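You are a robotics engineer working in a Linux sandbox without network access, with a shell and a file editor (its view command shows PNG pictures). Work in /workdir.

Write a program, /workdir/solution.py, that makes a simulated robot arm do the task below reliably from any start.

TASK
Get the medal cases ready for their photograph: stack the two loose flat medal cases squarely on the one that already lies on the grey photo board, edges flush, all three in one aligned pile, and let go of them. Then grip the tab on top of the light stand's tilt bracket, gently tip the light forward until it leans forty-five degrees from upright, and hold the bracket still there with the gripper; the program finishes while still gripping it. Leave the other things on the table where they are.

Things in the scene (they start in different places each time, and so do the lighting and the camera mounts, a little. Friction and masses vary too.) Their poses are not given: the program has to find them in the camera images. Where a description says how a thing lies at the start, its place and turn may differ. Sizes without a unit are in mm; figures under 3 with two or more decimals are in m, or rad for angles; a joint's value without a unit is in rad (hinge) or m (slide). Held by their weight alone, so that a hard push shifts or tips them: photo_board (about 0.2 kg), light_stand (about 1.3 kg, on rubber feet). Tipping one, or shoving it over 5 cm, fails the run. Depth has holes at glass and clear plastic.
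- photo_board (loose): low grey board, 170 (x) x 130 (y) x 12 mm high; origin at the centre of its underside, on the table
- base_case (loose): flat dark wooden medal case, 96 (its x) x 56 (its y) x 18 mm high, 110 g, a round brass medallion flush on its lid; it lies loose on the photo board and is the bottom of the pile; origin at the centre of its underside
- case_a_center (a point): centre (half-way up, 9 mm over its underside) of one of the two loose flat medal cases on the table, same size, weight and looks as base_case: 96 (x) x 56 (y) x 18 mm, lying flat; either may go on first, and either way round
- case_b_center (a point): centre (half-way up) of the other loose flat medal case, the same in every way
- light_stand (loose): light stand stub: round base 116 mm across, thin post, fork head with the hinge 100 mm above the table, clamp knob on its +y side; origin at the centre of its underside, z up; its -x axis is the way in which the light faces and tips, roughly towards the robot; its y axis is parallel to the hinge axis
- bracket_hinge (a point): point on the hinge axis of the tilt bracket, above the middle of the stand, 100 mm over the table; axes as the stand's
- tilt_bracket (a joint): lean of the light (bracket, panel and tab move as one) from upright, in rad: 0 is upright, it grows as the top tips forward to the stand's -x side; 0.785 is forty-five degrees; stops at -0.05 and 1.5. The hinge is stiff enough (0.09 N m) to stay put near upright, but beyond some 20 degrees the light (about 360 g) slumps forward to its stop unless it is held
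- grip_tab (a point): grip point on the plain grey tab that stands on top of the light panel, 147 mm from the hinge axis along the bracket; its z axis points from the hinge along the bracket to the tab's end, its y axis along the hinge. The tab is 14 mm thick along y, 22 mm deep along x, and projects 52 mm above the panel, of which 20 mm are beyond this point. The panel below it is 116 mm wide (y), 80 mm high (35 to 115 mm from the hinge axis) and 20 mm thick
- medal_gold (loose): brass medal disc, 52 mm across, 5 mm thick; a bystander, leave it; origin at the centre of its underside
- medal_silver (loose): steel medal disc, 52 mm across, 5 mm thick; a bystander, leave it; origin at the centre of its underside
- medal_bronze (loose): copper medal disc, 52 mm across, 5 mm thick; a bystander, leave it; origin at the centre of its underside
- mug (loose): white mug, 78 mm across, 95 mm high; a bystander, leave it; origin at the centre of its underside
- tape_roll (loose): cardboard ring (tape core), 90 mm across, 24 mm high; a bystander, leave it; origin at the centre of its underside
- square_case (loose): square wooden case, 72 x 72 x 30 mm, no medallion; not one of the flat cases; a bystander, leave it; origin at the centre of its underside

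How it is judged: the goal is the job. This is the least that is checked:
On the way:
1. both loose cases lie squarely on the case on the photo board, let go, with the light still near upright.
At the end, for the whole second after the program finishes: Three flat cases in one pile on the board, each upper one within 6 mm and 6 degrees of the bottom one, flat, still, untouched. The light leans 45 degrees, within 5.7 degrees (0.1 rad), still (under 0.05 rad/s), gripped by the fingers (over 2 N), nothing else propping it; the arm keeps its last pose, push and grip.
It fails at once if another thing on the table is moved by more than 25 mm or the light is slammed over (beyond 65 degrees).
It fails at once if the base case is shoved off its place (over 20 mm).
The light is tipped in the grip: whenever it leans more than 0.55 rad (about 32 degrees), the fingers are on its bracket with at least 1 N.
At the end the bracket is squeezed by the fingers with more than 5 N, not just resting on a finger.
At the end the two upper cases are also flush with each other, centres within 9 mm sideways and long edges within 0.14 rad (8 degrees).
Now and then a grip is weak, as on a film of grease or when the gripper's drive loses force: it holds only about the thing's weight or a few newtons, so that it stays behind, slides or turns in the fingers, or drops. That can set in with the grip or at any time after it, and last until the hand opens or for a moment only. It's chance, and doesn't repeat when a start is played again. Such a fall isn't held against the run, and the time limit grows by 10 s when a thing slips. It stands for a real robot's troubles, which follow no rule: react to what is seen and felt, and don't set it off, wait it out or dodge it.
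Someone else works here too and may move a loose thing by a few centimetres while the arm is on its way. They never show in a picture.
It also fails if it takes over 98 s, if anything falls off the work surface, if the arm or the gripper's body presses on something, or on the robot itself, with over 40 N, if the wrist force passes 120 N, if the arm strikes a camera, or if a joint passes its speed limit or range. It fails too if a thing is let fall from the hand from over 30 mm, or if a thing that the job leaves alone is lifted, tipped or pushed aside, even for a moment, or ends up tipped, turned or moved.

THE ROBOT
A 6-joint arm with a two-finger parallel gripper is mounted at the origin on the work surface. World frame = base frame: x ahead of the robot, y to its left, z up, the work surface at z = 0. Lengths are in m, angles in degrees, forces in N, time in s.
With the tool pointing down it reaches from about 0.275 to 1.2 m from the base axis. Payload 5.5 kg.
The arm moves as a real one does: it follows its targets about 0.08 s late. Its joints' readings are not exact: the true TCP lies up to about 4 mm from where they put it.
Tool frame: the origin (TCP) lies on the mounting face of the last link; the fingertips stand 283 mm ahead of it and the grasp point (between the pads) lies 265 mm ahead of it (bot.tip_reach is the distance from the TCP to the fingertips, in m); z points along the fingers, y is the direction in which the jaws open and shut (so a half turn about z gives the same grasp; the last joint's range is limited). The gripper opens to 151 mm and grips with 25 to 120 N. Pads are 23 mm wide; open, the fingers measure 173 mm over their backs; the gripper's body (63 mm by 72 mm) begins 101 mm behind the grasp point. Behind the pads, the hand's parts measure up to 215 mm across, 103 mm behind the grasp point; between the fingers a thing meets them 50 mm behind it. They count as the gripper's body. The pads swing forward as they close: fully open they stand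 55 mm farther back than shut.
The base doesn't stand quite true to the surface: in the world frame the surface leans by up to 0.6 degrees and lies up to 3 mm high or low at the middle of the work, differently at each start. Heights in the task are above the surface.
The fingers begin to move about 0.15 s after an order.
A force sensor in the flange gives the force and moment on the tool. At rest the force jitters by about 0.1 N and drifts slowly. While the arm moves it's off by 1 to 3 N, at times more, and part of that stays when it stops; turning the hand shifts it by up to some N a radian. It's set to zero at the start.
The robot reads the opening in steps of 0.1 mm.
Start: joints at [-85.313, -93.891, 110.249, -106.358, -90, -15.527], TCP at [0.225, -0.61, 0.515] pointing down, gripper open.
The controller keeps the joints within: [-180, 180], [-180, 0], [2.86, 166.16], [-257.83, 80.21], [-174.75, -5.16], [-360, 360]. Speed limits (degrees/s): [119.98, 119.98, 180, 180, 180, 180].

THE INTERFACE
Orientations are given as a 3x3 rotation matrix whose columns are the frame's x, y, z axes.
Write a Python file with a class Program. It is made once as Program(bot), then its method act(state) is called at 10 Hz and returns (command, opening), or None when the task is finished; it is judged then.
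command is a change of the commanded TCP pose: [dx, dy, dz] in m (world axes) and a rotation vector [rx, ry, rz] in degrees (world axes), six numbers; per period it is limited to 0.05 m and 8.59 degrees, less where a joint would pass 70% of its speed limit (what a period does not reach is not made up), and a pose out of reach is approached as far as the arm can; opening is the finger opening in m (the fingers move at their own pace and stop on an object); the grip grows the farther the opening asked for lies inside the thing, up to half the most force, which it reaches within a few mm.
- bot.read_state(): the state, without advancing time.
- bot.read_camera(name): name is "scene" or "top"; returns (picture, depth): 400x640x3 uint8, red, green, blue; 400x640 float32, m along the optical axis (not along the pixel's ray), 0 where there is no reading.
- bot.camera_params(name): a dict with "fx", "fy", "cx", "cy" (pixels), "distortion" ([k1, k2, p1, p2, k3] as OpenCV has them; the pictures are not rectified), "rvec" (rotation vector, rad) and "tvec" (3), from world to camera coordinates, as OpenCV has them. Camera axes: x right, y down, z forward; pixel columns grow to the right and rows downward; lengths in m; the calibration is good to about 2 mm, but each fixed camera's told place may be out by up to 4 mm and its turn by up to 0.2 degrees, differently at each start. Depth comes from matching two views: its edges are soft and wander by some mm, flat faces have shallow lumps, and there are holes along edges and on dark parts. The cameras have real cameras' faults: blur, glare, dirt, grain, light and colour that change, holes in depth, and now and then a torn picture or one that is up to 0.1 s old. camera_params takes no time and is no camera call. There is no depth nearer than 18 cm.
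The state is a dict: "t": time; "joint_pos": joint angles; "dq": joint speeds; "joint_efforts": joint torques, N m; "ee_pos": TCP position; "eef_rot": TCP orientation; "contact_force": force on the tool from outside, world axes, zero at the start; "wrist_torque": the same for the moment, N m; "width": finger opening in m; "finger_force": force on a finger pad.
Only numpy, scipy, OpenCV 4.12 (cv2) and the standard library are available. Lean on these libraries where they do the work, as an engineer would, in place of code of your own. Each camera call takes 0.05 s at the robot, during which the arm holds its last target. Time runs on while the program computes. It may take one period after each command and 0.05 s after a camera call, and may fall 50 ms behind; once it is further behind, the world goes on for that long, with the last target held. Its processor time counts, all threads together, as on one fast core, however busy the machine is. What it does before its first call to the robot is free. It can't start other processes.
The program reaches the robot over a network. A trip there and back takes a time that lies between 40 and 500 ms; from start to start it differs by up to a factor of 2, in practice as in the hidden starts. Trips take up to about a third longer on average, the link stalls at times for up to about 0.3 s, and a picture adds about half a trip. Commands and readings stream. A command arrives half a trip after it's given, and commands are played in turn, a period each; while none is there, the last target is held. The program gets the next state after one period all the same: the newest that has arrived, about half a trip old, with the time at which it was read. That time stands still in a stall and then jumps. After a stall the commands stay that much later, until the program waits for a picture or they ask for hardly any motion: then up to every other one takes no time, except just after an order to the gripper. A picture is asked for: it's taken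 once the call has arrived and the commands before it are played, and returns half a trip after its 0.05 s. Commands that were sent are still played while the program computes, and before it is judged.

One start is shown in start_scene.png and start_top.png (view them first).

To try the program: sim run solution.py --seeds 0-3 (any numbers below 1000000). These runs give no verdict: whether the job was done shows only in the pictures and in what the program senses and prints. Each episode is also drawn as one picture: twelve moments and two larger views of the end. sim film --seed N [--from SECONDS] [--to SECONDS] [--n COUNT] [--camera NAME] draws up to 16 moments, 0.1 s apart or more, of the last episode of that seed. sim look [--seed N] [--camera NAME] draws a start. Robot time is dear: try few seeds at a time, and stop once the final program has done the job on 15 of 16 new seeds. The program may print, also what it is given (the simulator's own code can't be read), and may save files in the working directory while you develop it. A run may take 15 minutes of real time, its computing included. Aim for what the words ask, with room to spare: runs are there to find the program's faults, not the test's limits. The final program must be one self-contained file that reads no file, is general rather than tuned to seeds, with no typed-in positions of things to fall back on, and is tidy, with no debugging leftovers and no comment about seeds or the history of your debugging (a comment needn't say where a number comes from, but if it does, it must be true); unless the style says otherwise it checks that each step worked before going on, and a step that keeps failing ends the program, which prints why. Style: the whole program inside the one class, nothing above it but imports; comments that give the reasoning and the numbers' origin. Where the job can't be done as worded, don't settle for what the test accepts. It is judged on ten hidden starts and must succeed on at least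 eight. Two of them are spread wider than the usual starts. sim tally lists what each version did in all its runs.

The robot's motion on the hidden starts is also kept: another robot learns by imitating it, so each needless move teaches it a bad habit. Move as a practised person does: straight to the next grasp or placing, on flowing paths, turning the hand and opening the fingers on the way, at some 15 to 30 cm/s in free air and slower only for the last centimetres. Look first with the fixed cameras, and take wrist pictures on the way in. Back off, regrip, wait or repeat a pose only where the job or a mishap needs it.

View /workdir/start_scene.png

View /workdir/start_top.png

```bash
cd /workdir; ls -la; sim --help; sim run --help; sim look --help; sim film --help; nproc; python3 -c "import matplotlib; print(matplotlib.__version__)"
```

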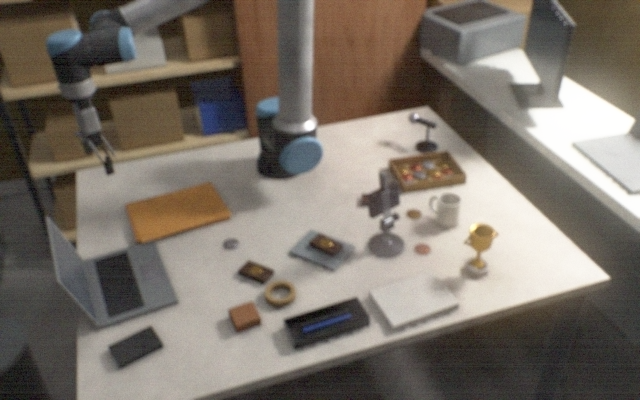

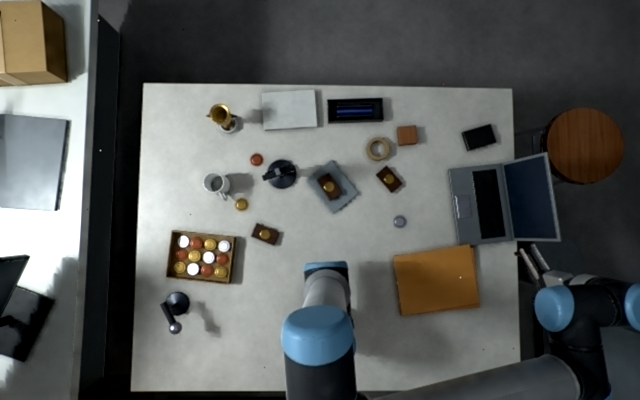

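```text
total 684
drwxr-xr-x  3 agent agent   4096 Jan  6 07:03 .
drwxr-xr-x 23 root  root    4096 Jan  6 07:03 ..
drwxr-xr-x  2 agent agent   4096 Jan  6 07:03 pics
-rw-r--r--  1 agent agent 399609 Jan  1  1970 start_scene.png
-rw-r--r--  1 agent agent 285864 Jan  1  1970 start_top.png
usage: sim [-h] {run,look,film,tally} ...

positional arguments:
  {run,look,film,tally}

options:
  -h, --help            show this help message and exit
usage: sim run [-h] [--seeds SEEDS] [--film] program

positional arguments:
  program

options:
  -h, --help     show this help message and exit
  --seeds SEEDS
  --film
usage: sim look [-h] [--seed SEED] [--camera CAMERA]

options:
  -h, --help       show this help message and exit
  --seed SEED
  --camera CAMERA
usage: sim film [-h] [--seed SEED] [--from START] [--to STOP] [--n N]
                [--camera CAMERA]

options:
  -h, --help       show this help message and exit
  --seed SEED
  --from START
  --to STOP
  --n N
  --camera CAMERA
4
Traceback (most recent call last):
  File "<string>", line 1, in <module>
    import matplotlib; print(matplotlib.__version__)
    ^^^^^^^^^^^^^^^^^
ModuleNotFoundError: No module named 'matplotlib'
```

```bash
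cd /workdir; mkdir -p data; cat > probe.py <<'E'
import numpy as np, pickle, time, os
class Program:
    def __init__(s, bot):
        s.bot=bot
    def act(s, st):
        b=s.bot
        d={'state':st,'tip':b.tip_reach}
        for n in ('top','scene'):
            d[n]=[]
            for i in range(5):
                d[n].append(b.read_camera(n))
            print(n,b.read_state()['t'])
            d[n+'_p']=b.camera_params(n)
        k=len(os.listdir('data'))
        pickle.dump(d,open('data/d%d.pkl'%k,'wb'))
        if k==0: print(st,d['top_p'],d['scene_p'],b.tip_reach)
        return None
E
time sim run probe.py --seeds 0-7; ls data pics; python3 -c "import cv2,scipy;print(cv2.__version__,scipy.__version__)"
```

```text
seed 0: ran (3.41 s)
  peaks (forces smoothed over 0.04 s; joint_speed as a share of its limit): {'wrist_N': 0.08, 'joint_speed': 0.0}
  printed:
    top 1.025
    scene 2.0583
seed 1: ran (2.83 s)
  peaks (forces smoothed over 0.04 s; joint_speed as a share of its limit): {'wrist_N': 0.04, 'joint_speed': 0.0}
  printed:
    top 0.7333
    scene 1.4667
seed 2: ran (3.03 s)
  peaks (forces smoothed over 0.04 s; joint_speed as a share of its limit): {'wrist_N': 0.05, 'joint_speed': 0.0}
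  printed:
    top 0.825
    scene 1.6917
seed 3: ran (3.13 s)
  peaks (forces smoothed over 0.04 s; joint_speed as a share of its limit): {'wrist_N': 0.04, 'joint_speed': 0.0}
  printed:
    top 0.8667
    scene 1.7833
    {'t': 0.0, 'joint_pos': array([ -85.31299028,  -93.89034355,  110.24839782, -106.35807544,
            -89.99888263,  -15.5271733 ]), 'dq': array([-0.0360784 ,  0.03656585,  0.04785921, -0.00781656,  0.01853148,
           -0.03801618]), 'joint_efforts': array([-4.69900425e-01, -4.01412721e+01, -4.72588075e+01, -4.53883763e+00,
           -1.40316993e-02, -1.21340466e-03]), 'ee_pos': array([ 0.22459663, -0.60998336,  0.51520961]), 'eef_rot': array([[ 3.45530503e-01, -9.38407519e-01,  1.94667481e-05],
           [-9.38407519e-01, -3.45530503e-01,  1.22525366e-06],
           [ 5.57656802e-06, -1.86911053e-05, -1.00000000e+00]]), 'contact_force': array([0., 0., 0.]), 'wrist_torque': array([-0.00993033,  0.00155536,  0.00757014]), 'finger_force': 0.0, 'width': 0.150855} {'fx': 355.4888888888889, 'fy': 355.4888888888889, 'cx': 319.5, 'cy': 199.5, 'distortion': array([-0.05,  0.06,  0.  ,  0.  ,  0.  ]), 'rvec': array([ 2.20129435, -2.15128938,  0.06992641]), 'tvec': array([0.05798971, 0.47925014, 1.36495535])} {'fx': 604.5, 'fy': 604.5, 'cx': 332.2, 'cy': 199.0, 'distortion': array([0.0327, 0.    , 0.    , 0.    , 0.    ]), 'rvec': array([ 1.86503448,  1.32370076, -0.6728055 ]), 'tvec': array([-0.19859729, -0.14864904,  2.34860452])} 0.2832
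seed 4: ran (3.53 s)
  peaks (forces smoothed over 0.04 s; joint_speed as a share of its limit): {'wrist_N': 0.04, 'joint_speed': 0.0}
  printed:
    top 1.05
    scene 2.175
seed 5: ran (3.02 s)
  peaks (forces smoothed over 0.04 s; joint_speed as a share of its limit): {'wrist_N': 0.03, 'joint_speed': 0.0}
  printed:
    top 0.9167
    scene 1.6833
seed 6: ran (2.91 s)
  peaks (forces smoothed over 0.04 s; joint_speed as a share of its limit): {'wrist_N': 0.06, 'joint_speed': 0.0}
  printed:
    top 0.6917
    scene 1.5833
seed 7: ran (3.32 s)
  peaks (forces smoothed over 0.04 s; joint_speed as a share of its limit): {'wrist_N': 0.02, 'joint_speed': 0.0}
  printed:
    top 0.9083
    scene 1.9667
8 run
data:
d0.pkl
d1.pkl
d2.pkl
d3.pkl
d4.pkl
d5.pkl
d6.pkl
d7.pkl

pics:
4.12.0 1.16.1

real	0m21.172s
user	0m0.038s
sys	0m0.004s
```

```bash
cd /workdir; cat > v.py <<'E'
import pickle,cv2,numpy as np
T=[];S=[]
for k in range(8):
    d=pickle.load(open(f'data/d{k}.pkl','rb'))
    for n in('top','scene'):
        p=d[n+'_p'];R=cv2.Rodrigues(p['rvec'])[0];print(k,n,(-R.T@p['tvec']).round(3),p['fx'])
    T.append(cv2.resize(d['top'][0][0][70:320,120:520,::-1],None,fx=2,fy=2,interpolation=cv2.INTER_CUBIC))
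    S.append(cv2.resize(d['scene'][0][0][110:360,140:540,::-1],None,fx=2,fy=2,interpolation=cv2.INTER_CUBIC))
for n,A in(('T',T),('S',S)):
    cv2.imwrite(f'pics/{n}.png',np.vstack([np.hstack(A[i:i+2]) for i in range(0,8,2)]))
E
python3 v.py
```

View /workdir/pics/T.png

View /workdir/pics/S.png

```text
0 top [0.372 0.051 1.398] 355.4888888888889
0 scene [ 1.94  -0.469  1.263] 604.5
1 top [0.375 0.055 1.398] 355.4888888888889
1 scene [ 1.946 -0.475  1.215] 604.5
2 top [0.37  0.062 1.4  ] 355.4888888888889
2 scene [ 1.951 -0.458  1.25 ] 604.5
3 top [0.378 0.036 1.377] 355.4888888888889
3 scene [ 1.934 -0.461  1.263] 604.5
4 top [0.41  0.037 1.392] 355.4888888888889
4 scene [ 1.944 -0.463  1.248] 604.5
5 top [0.372 0.054 1.388] 355.4888888888889
5 scene [ 1.939 -0.478  1.245] 604.5
6 top [0.354 0.034 1.381] 355.4888888888889
6 scene [ 1.923 -0.483  1.23 ] 604.5
7 top [0.372 0.043 1.405] 355.4888888888889
7 scene [ 1.957 -0.437  1.246] 604.5
```

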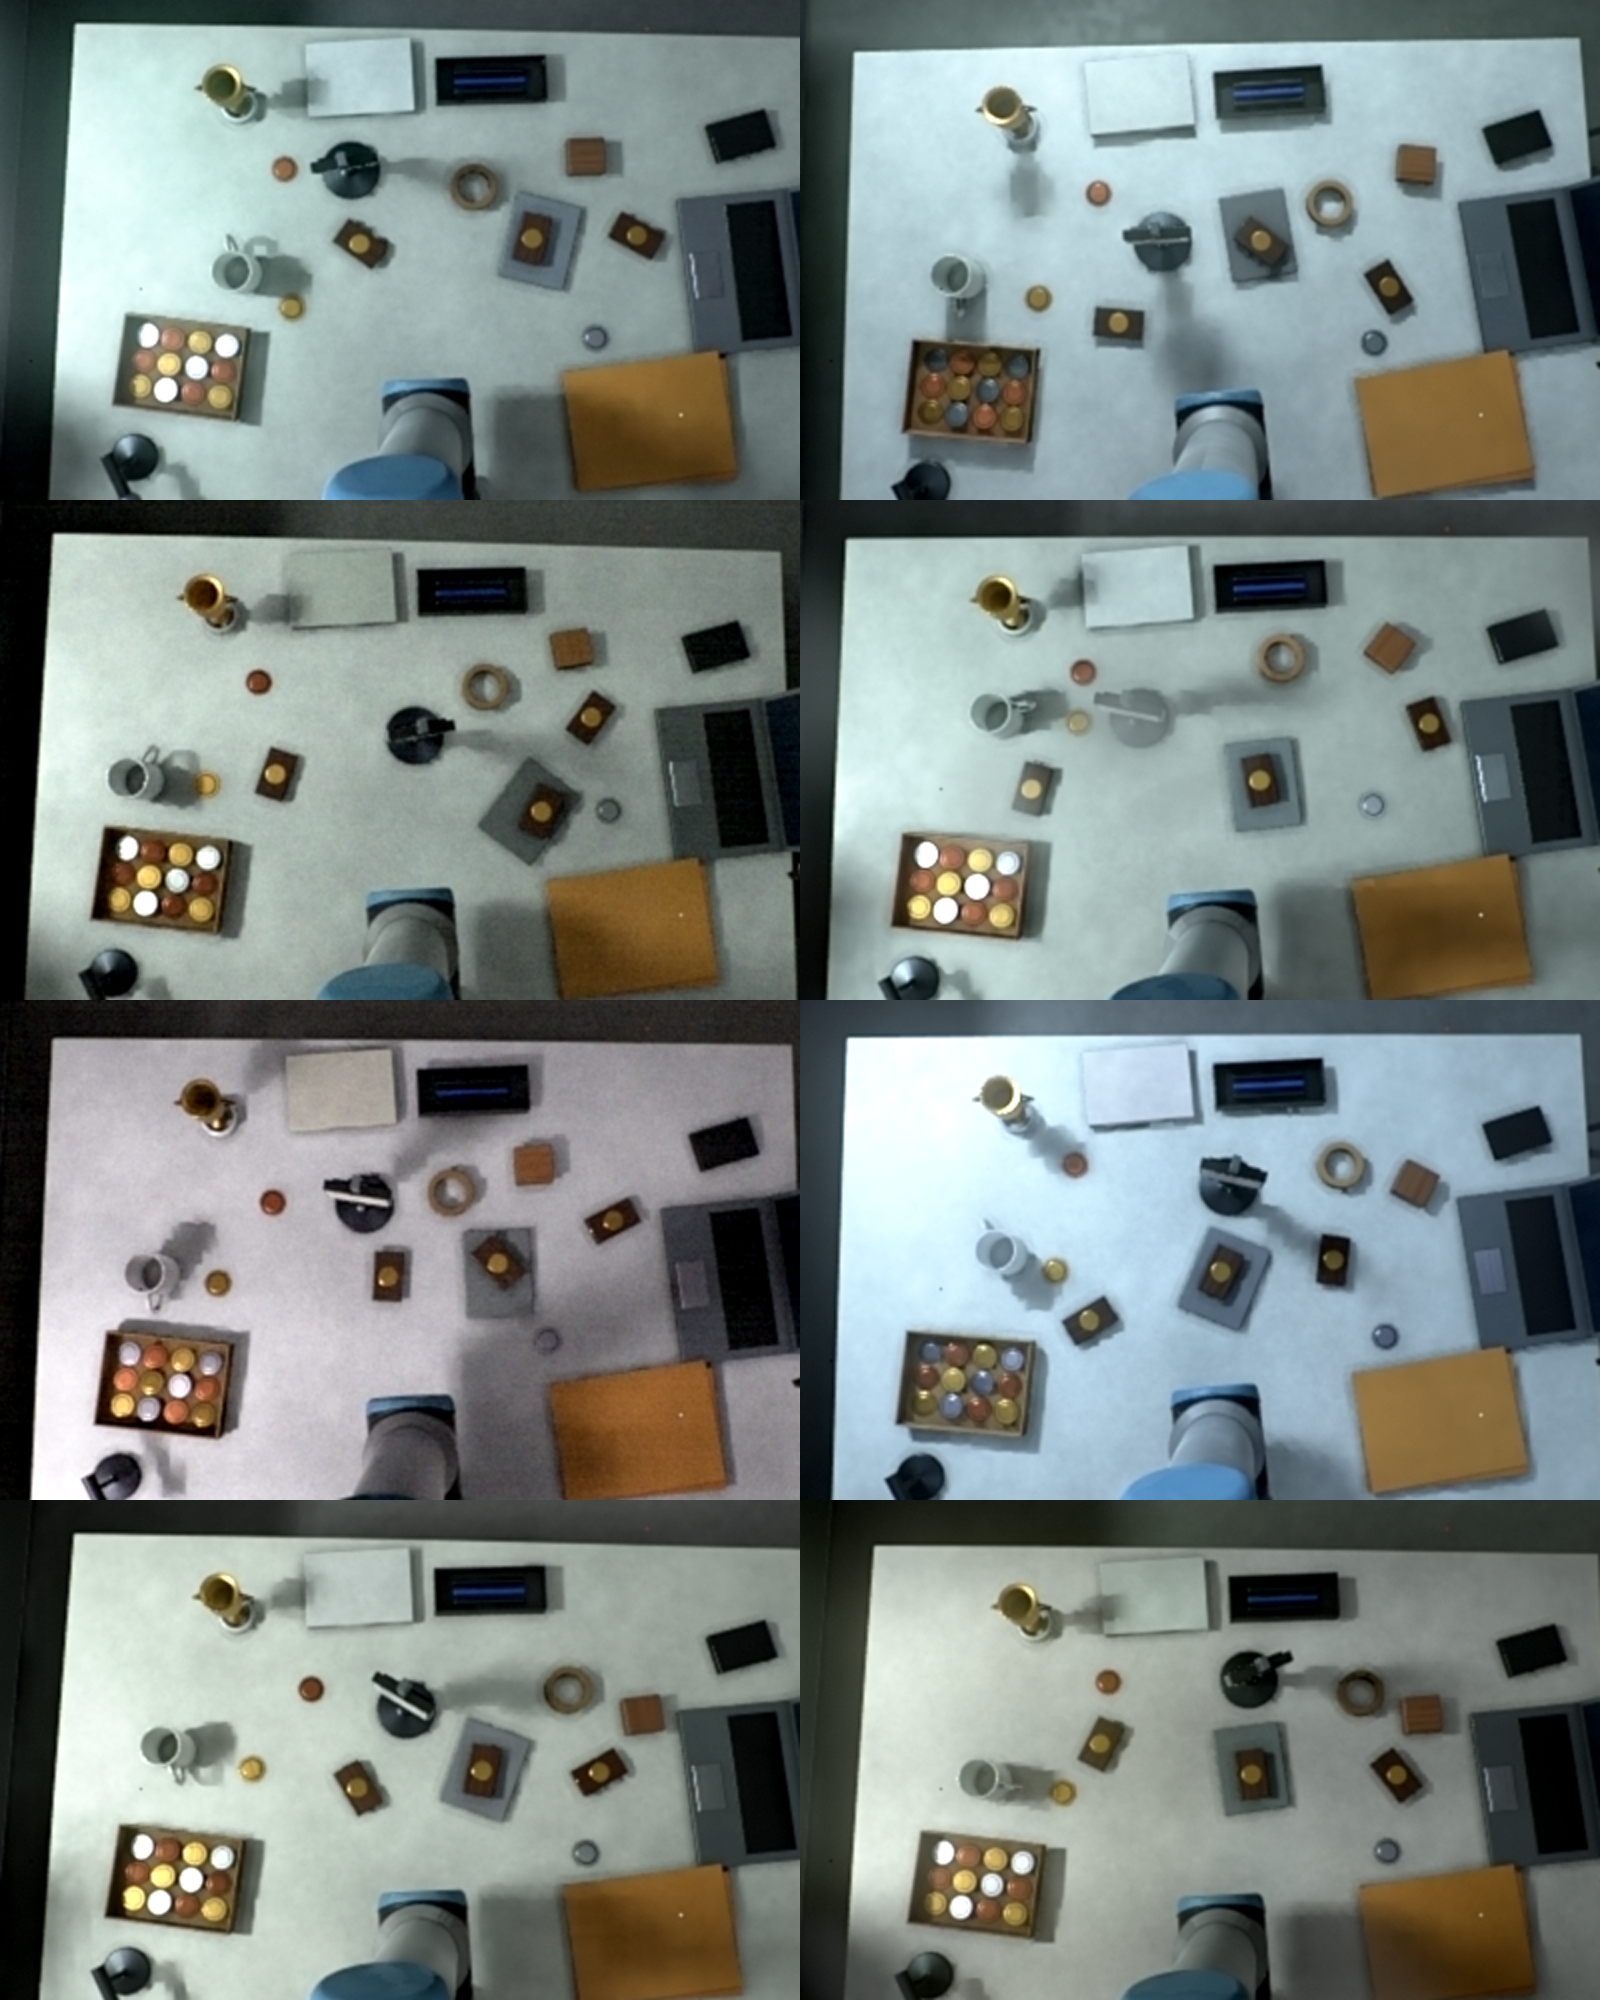

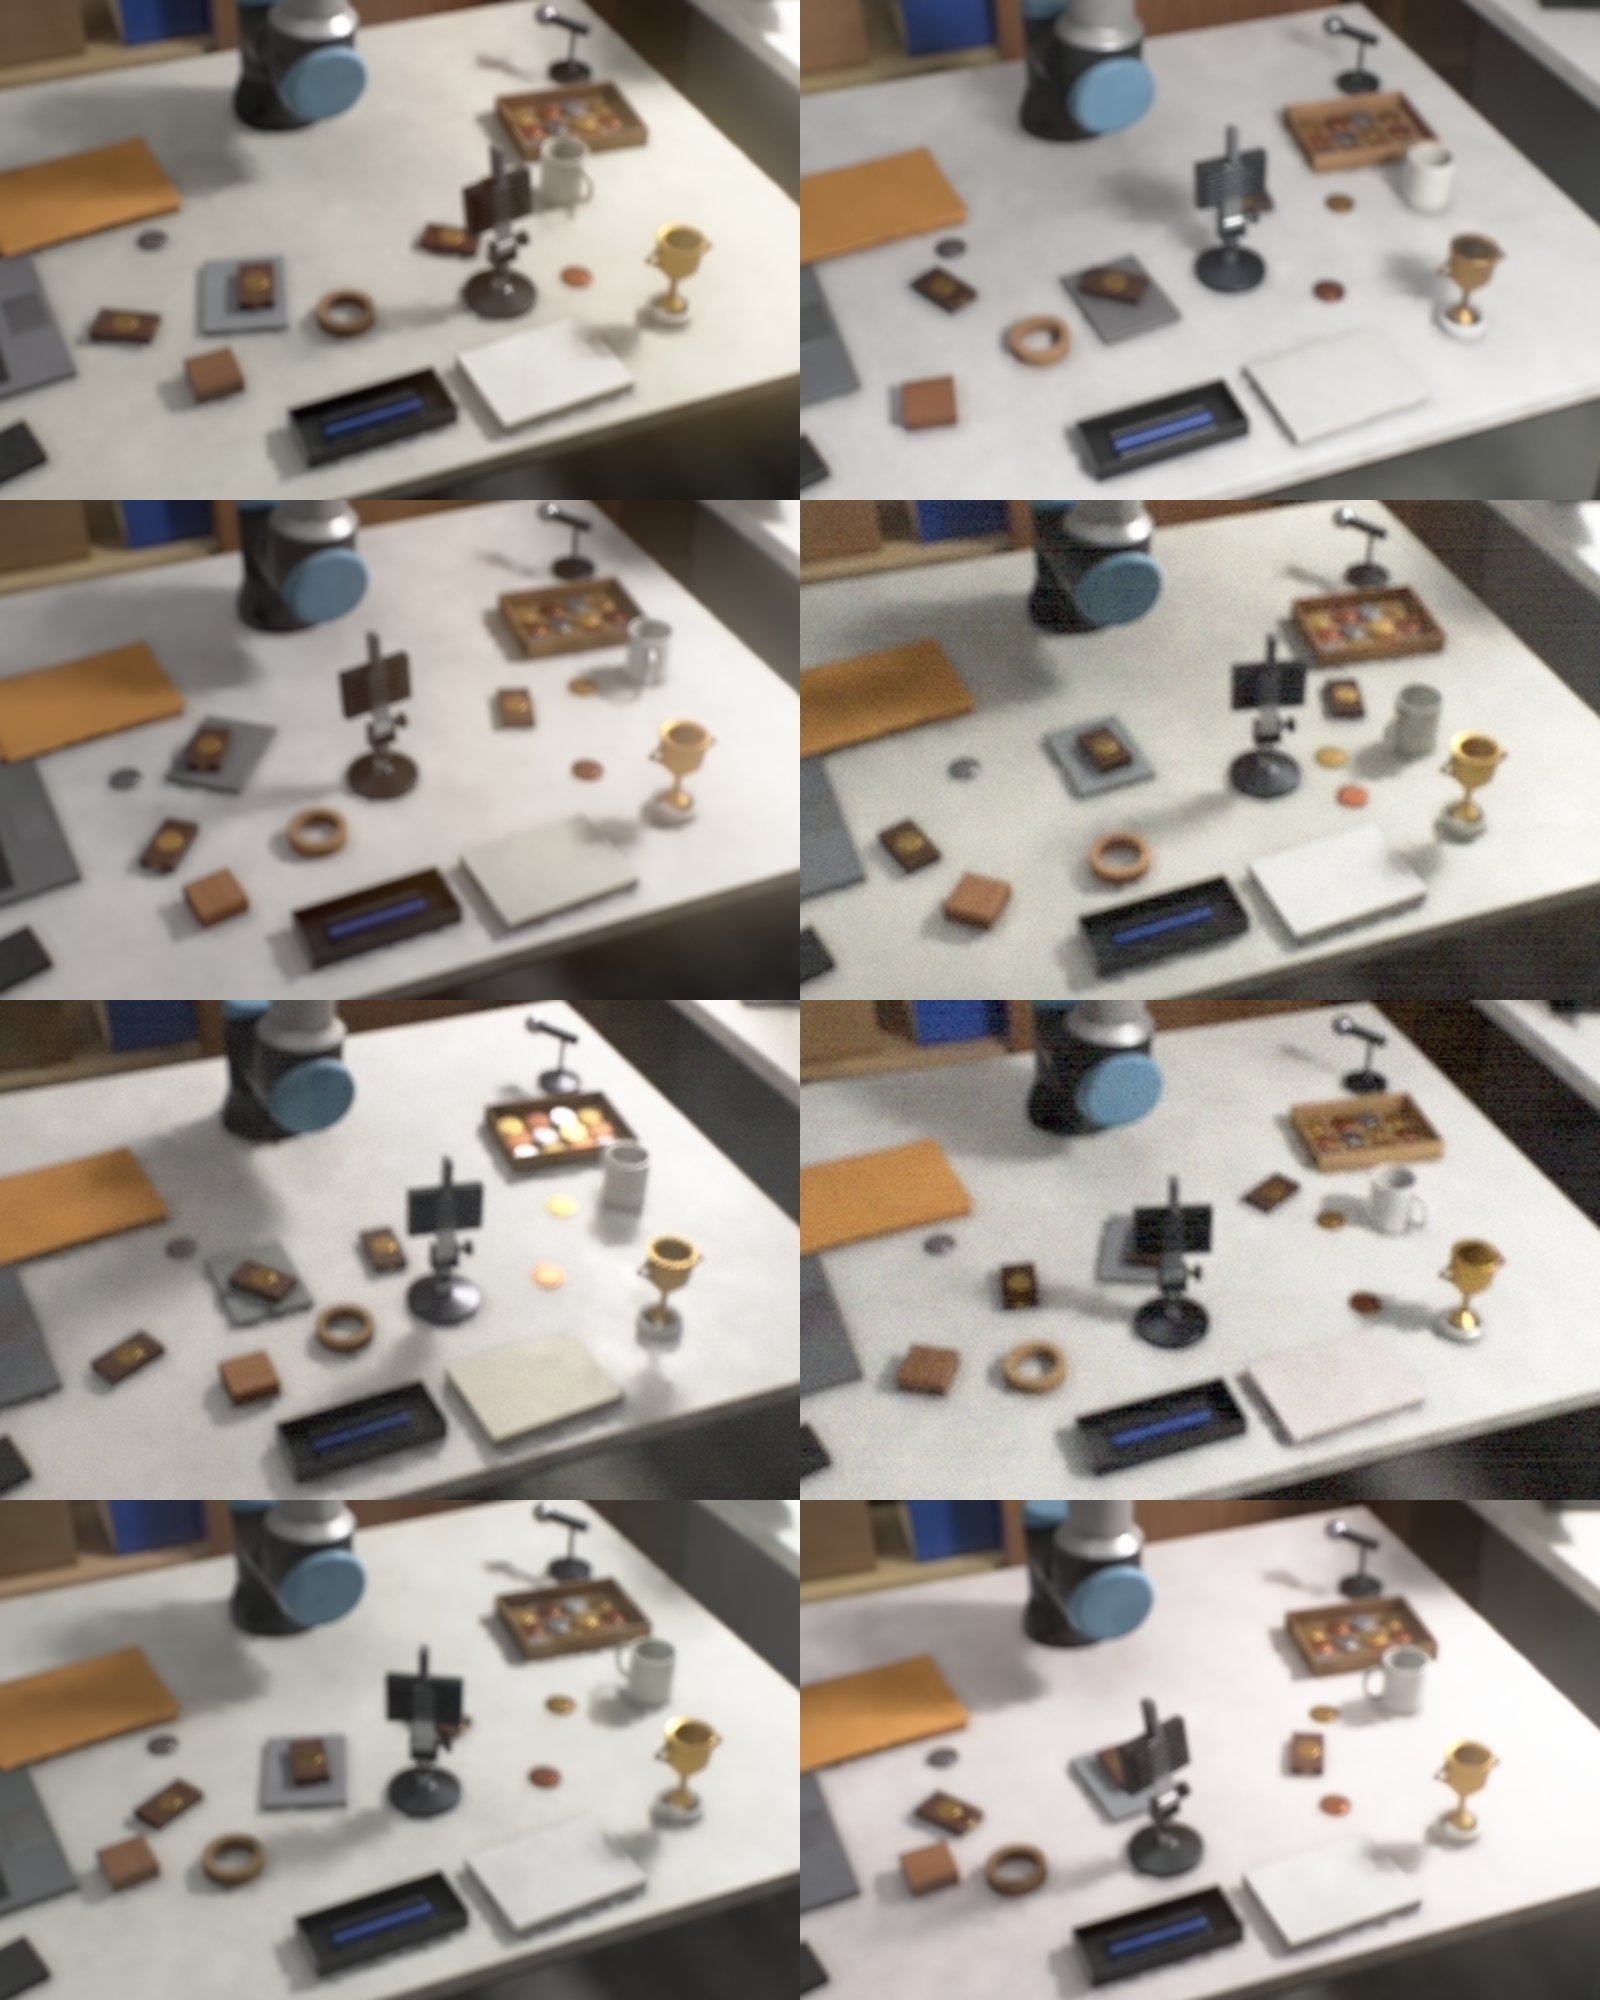

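```bash
cd /workdir; cat > c.py <<'E'
import pickle,cv2,numpy as np
def load(k): return pickle.load(open(f'data/d{k}.pkl','rb'))
def cam(p):
    K=np.array([[p['fx'],0,p['cx']],[0,p['fy'],p['cy']],[0,0,1]]);R=cv2.Rodrigues(p['rvec'])[0]
    u,v=np.meshgrid(np.arange(640.),np.arange(400.))
    n=cv2.undistortPoints(np.stack([u,v],-1).reshape(-1,1,2),K,p['distortion']).reshape(400,640,2)
    return K,R,-R.T@p['tvec'],np.dstack([n,np.ones((400,640))])@R
def cloud(d,n,fr=slice(None)):
    K,R,C,rays=cam(d[n+'_p'])
    D=np.array([f[1] for f in d[n][fr]]);m=(D>0).sum(0);D=D.sum(0)/np.maximum(m,1)
    return C+rays*D[...,None],m>0
E
cat > v.py <<'E'
from c import *
T=[];S=[]
for k in range(8):
    d=load(k)
    for n,A,sl in(('top',T,np.s_[130:270,190:450]),('scene',S,np.s_[160:300,230:490])):
        P,ok=cloud(d,n,slice(0,1) if k%2 else slice(None))
        z=P[...,2]
        h=np.where(z<.05,(z+.01)/.06*160,160+(z-.05)/.22*95)
        im=cv2.applyColorMap(np.clip(h,0,255).astype('u1'),cv2.COLORMAP_TURBO);im[~ok]=0
        A.append(cv2.resize(im[sl],None,fx=3,fy=3,interpolation=0))
for n,A in(('T',T),('S',S)):
    cv2.imwrite(f'pics/{n}.png',np.vstack([np.hstack(A[i:i+2]) for i in range(0,8,2)]))
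E
python3 v.py
```

View /workdir/pics/T.png

View /workdir/pics/S.png

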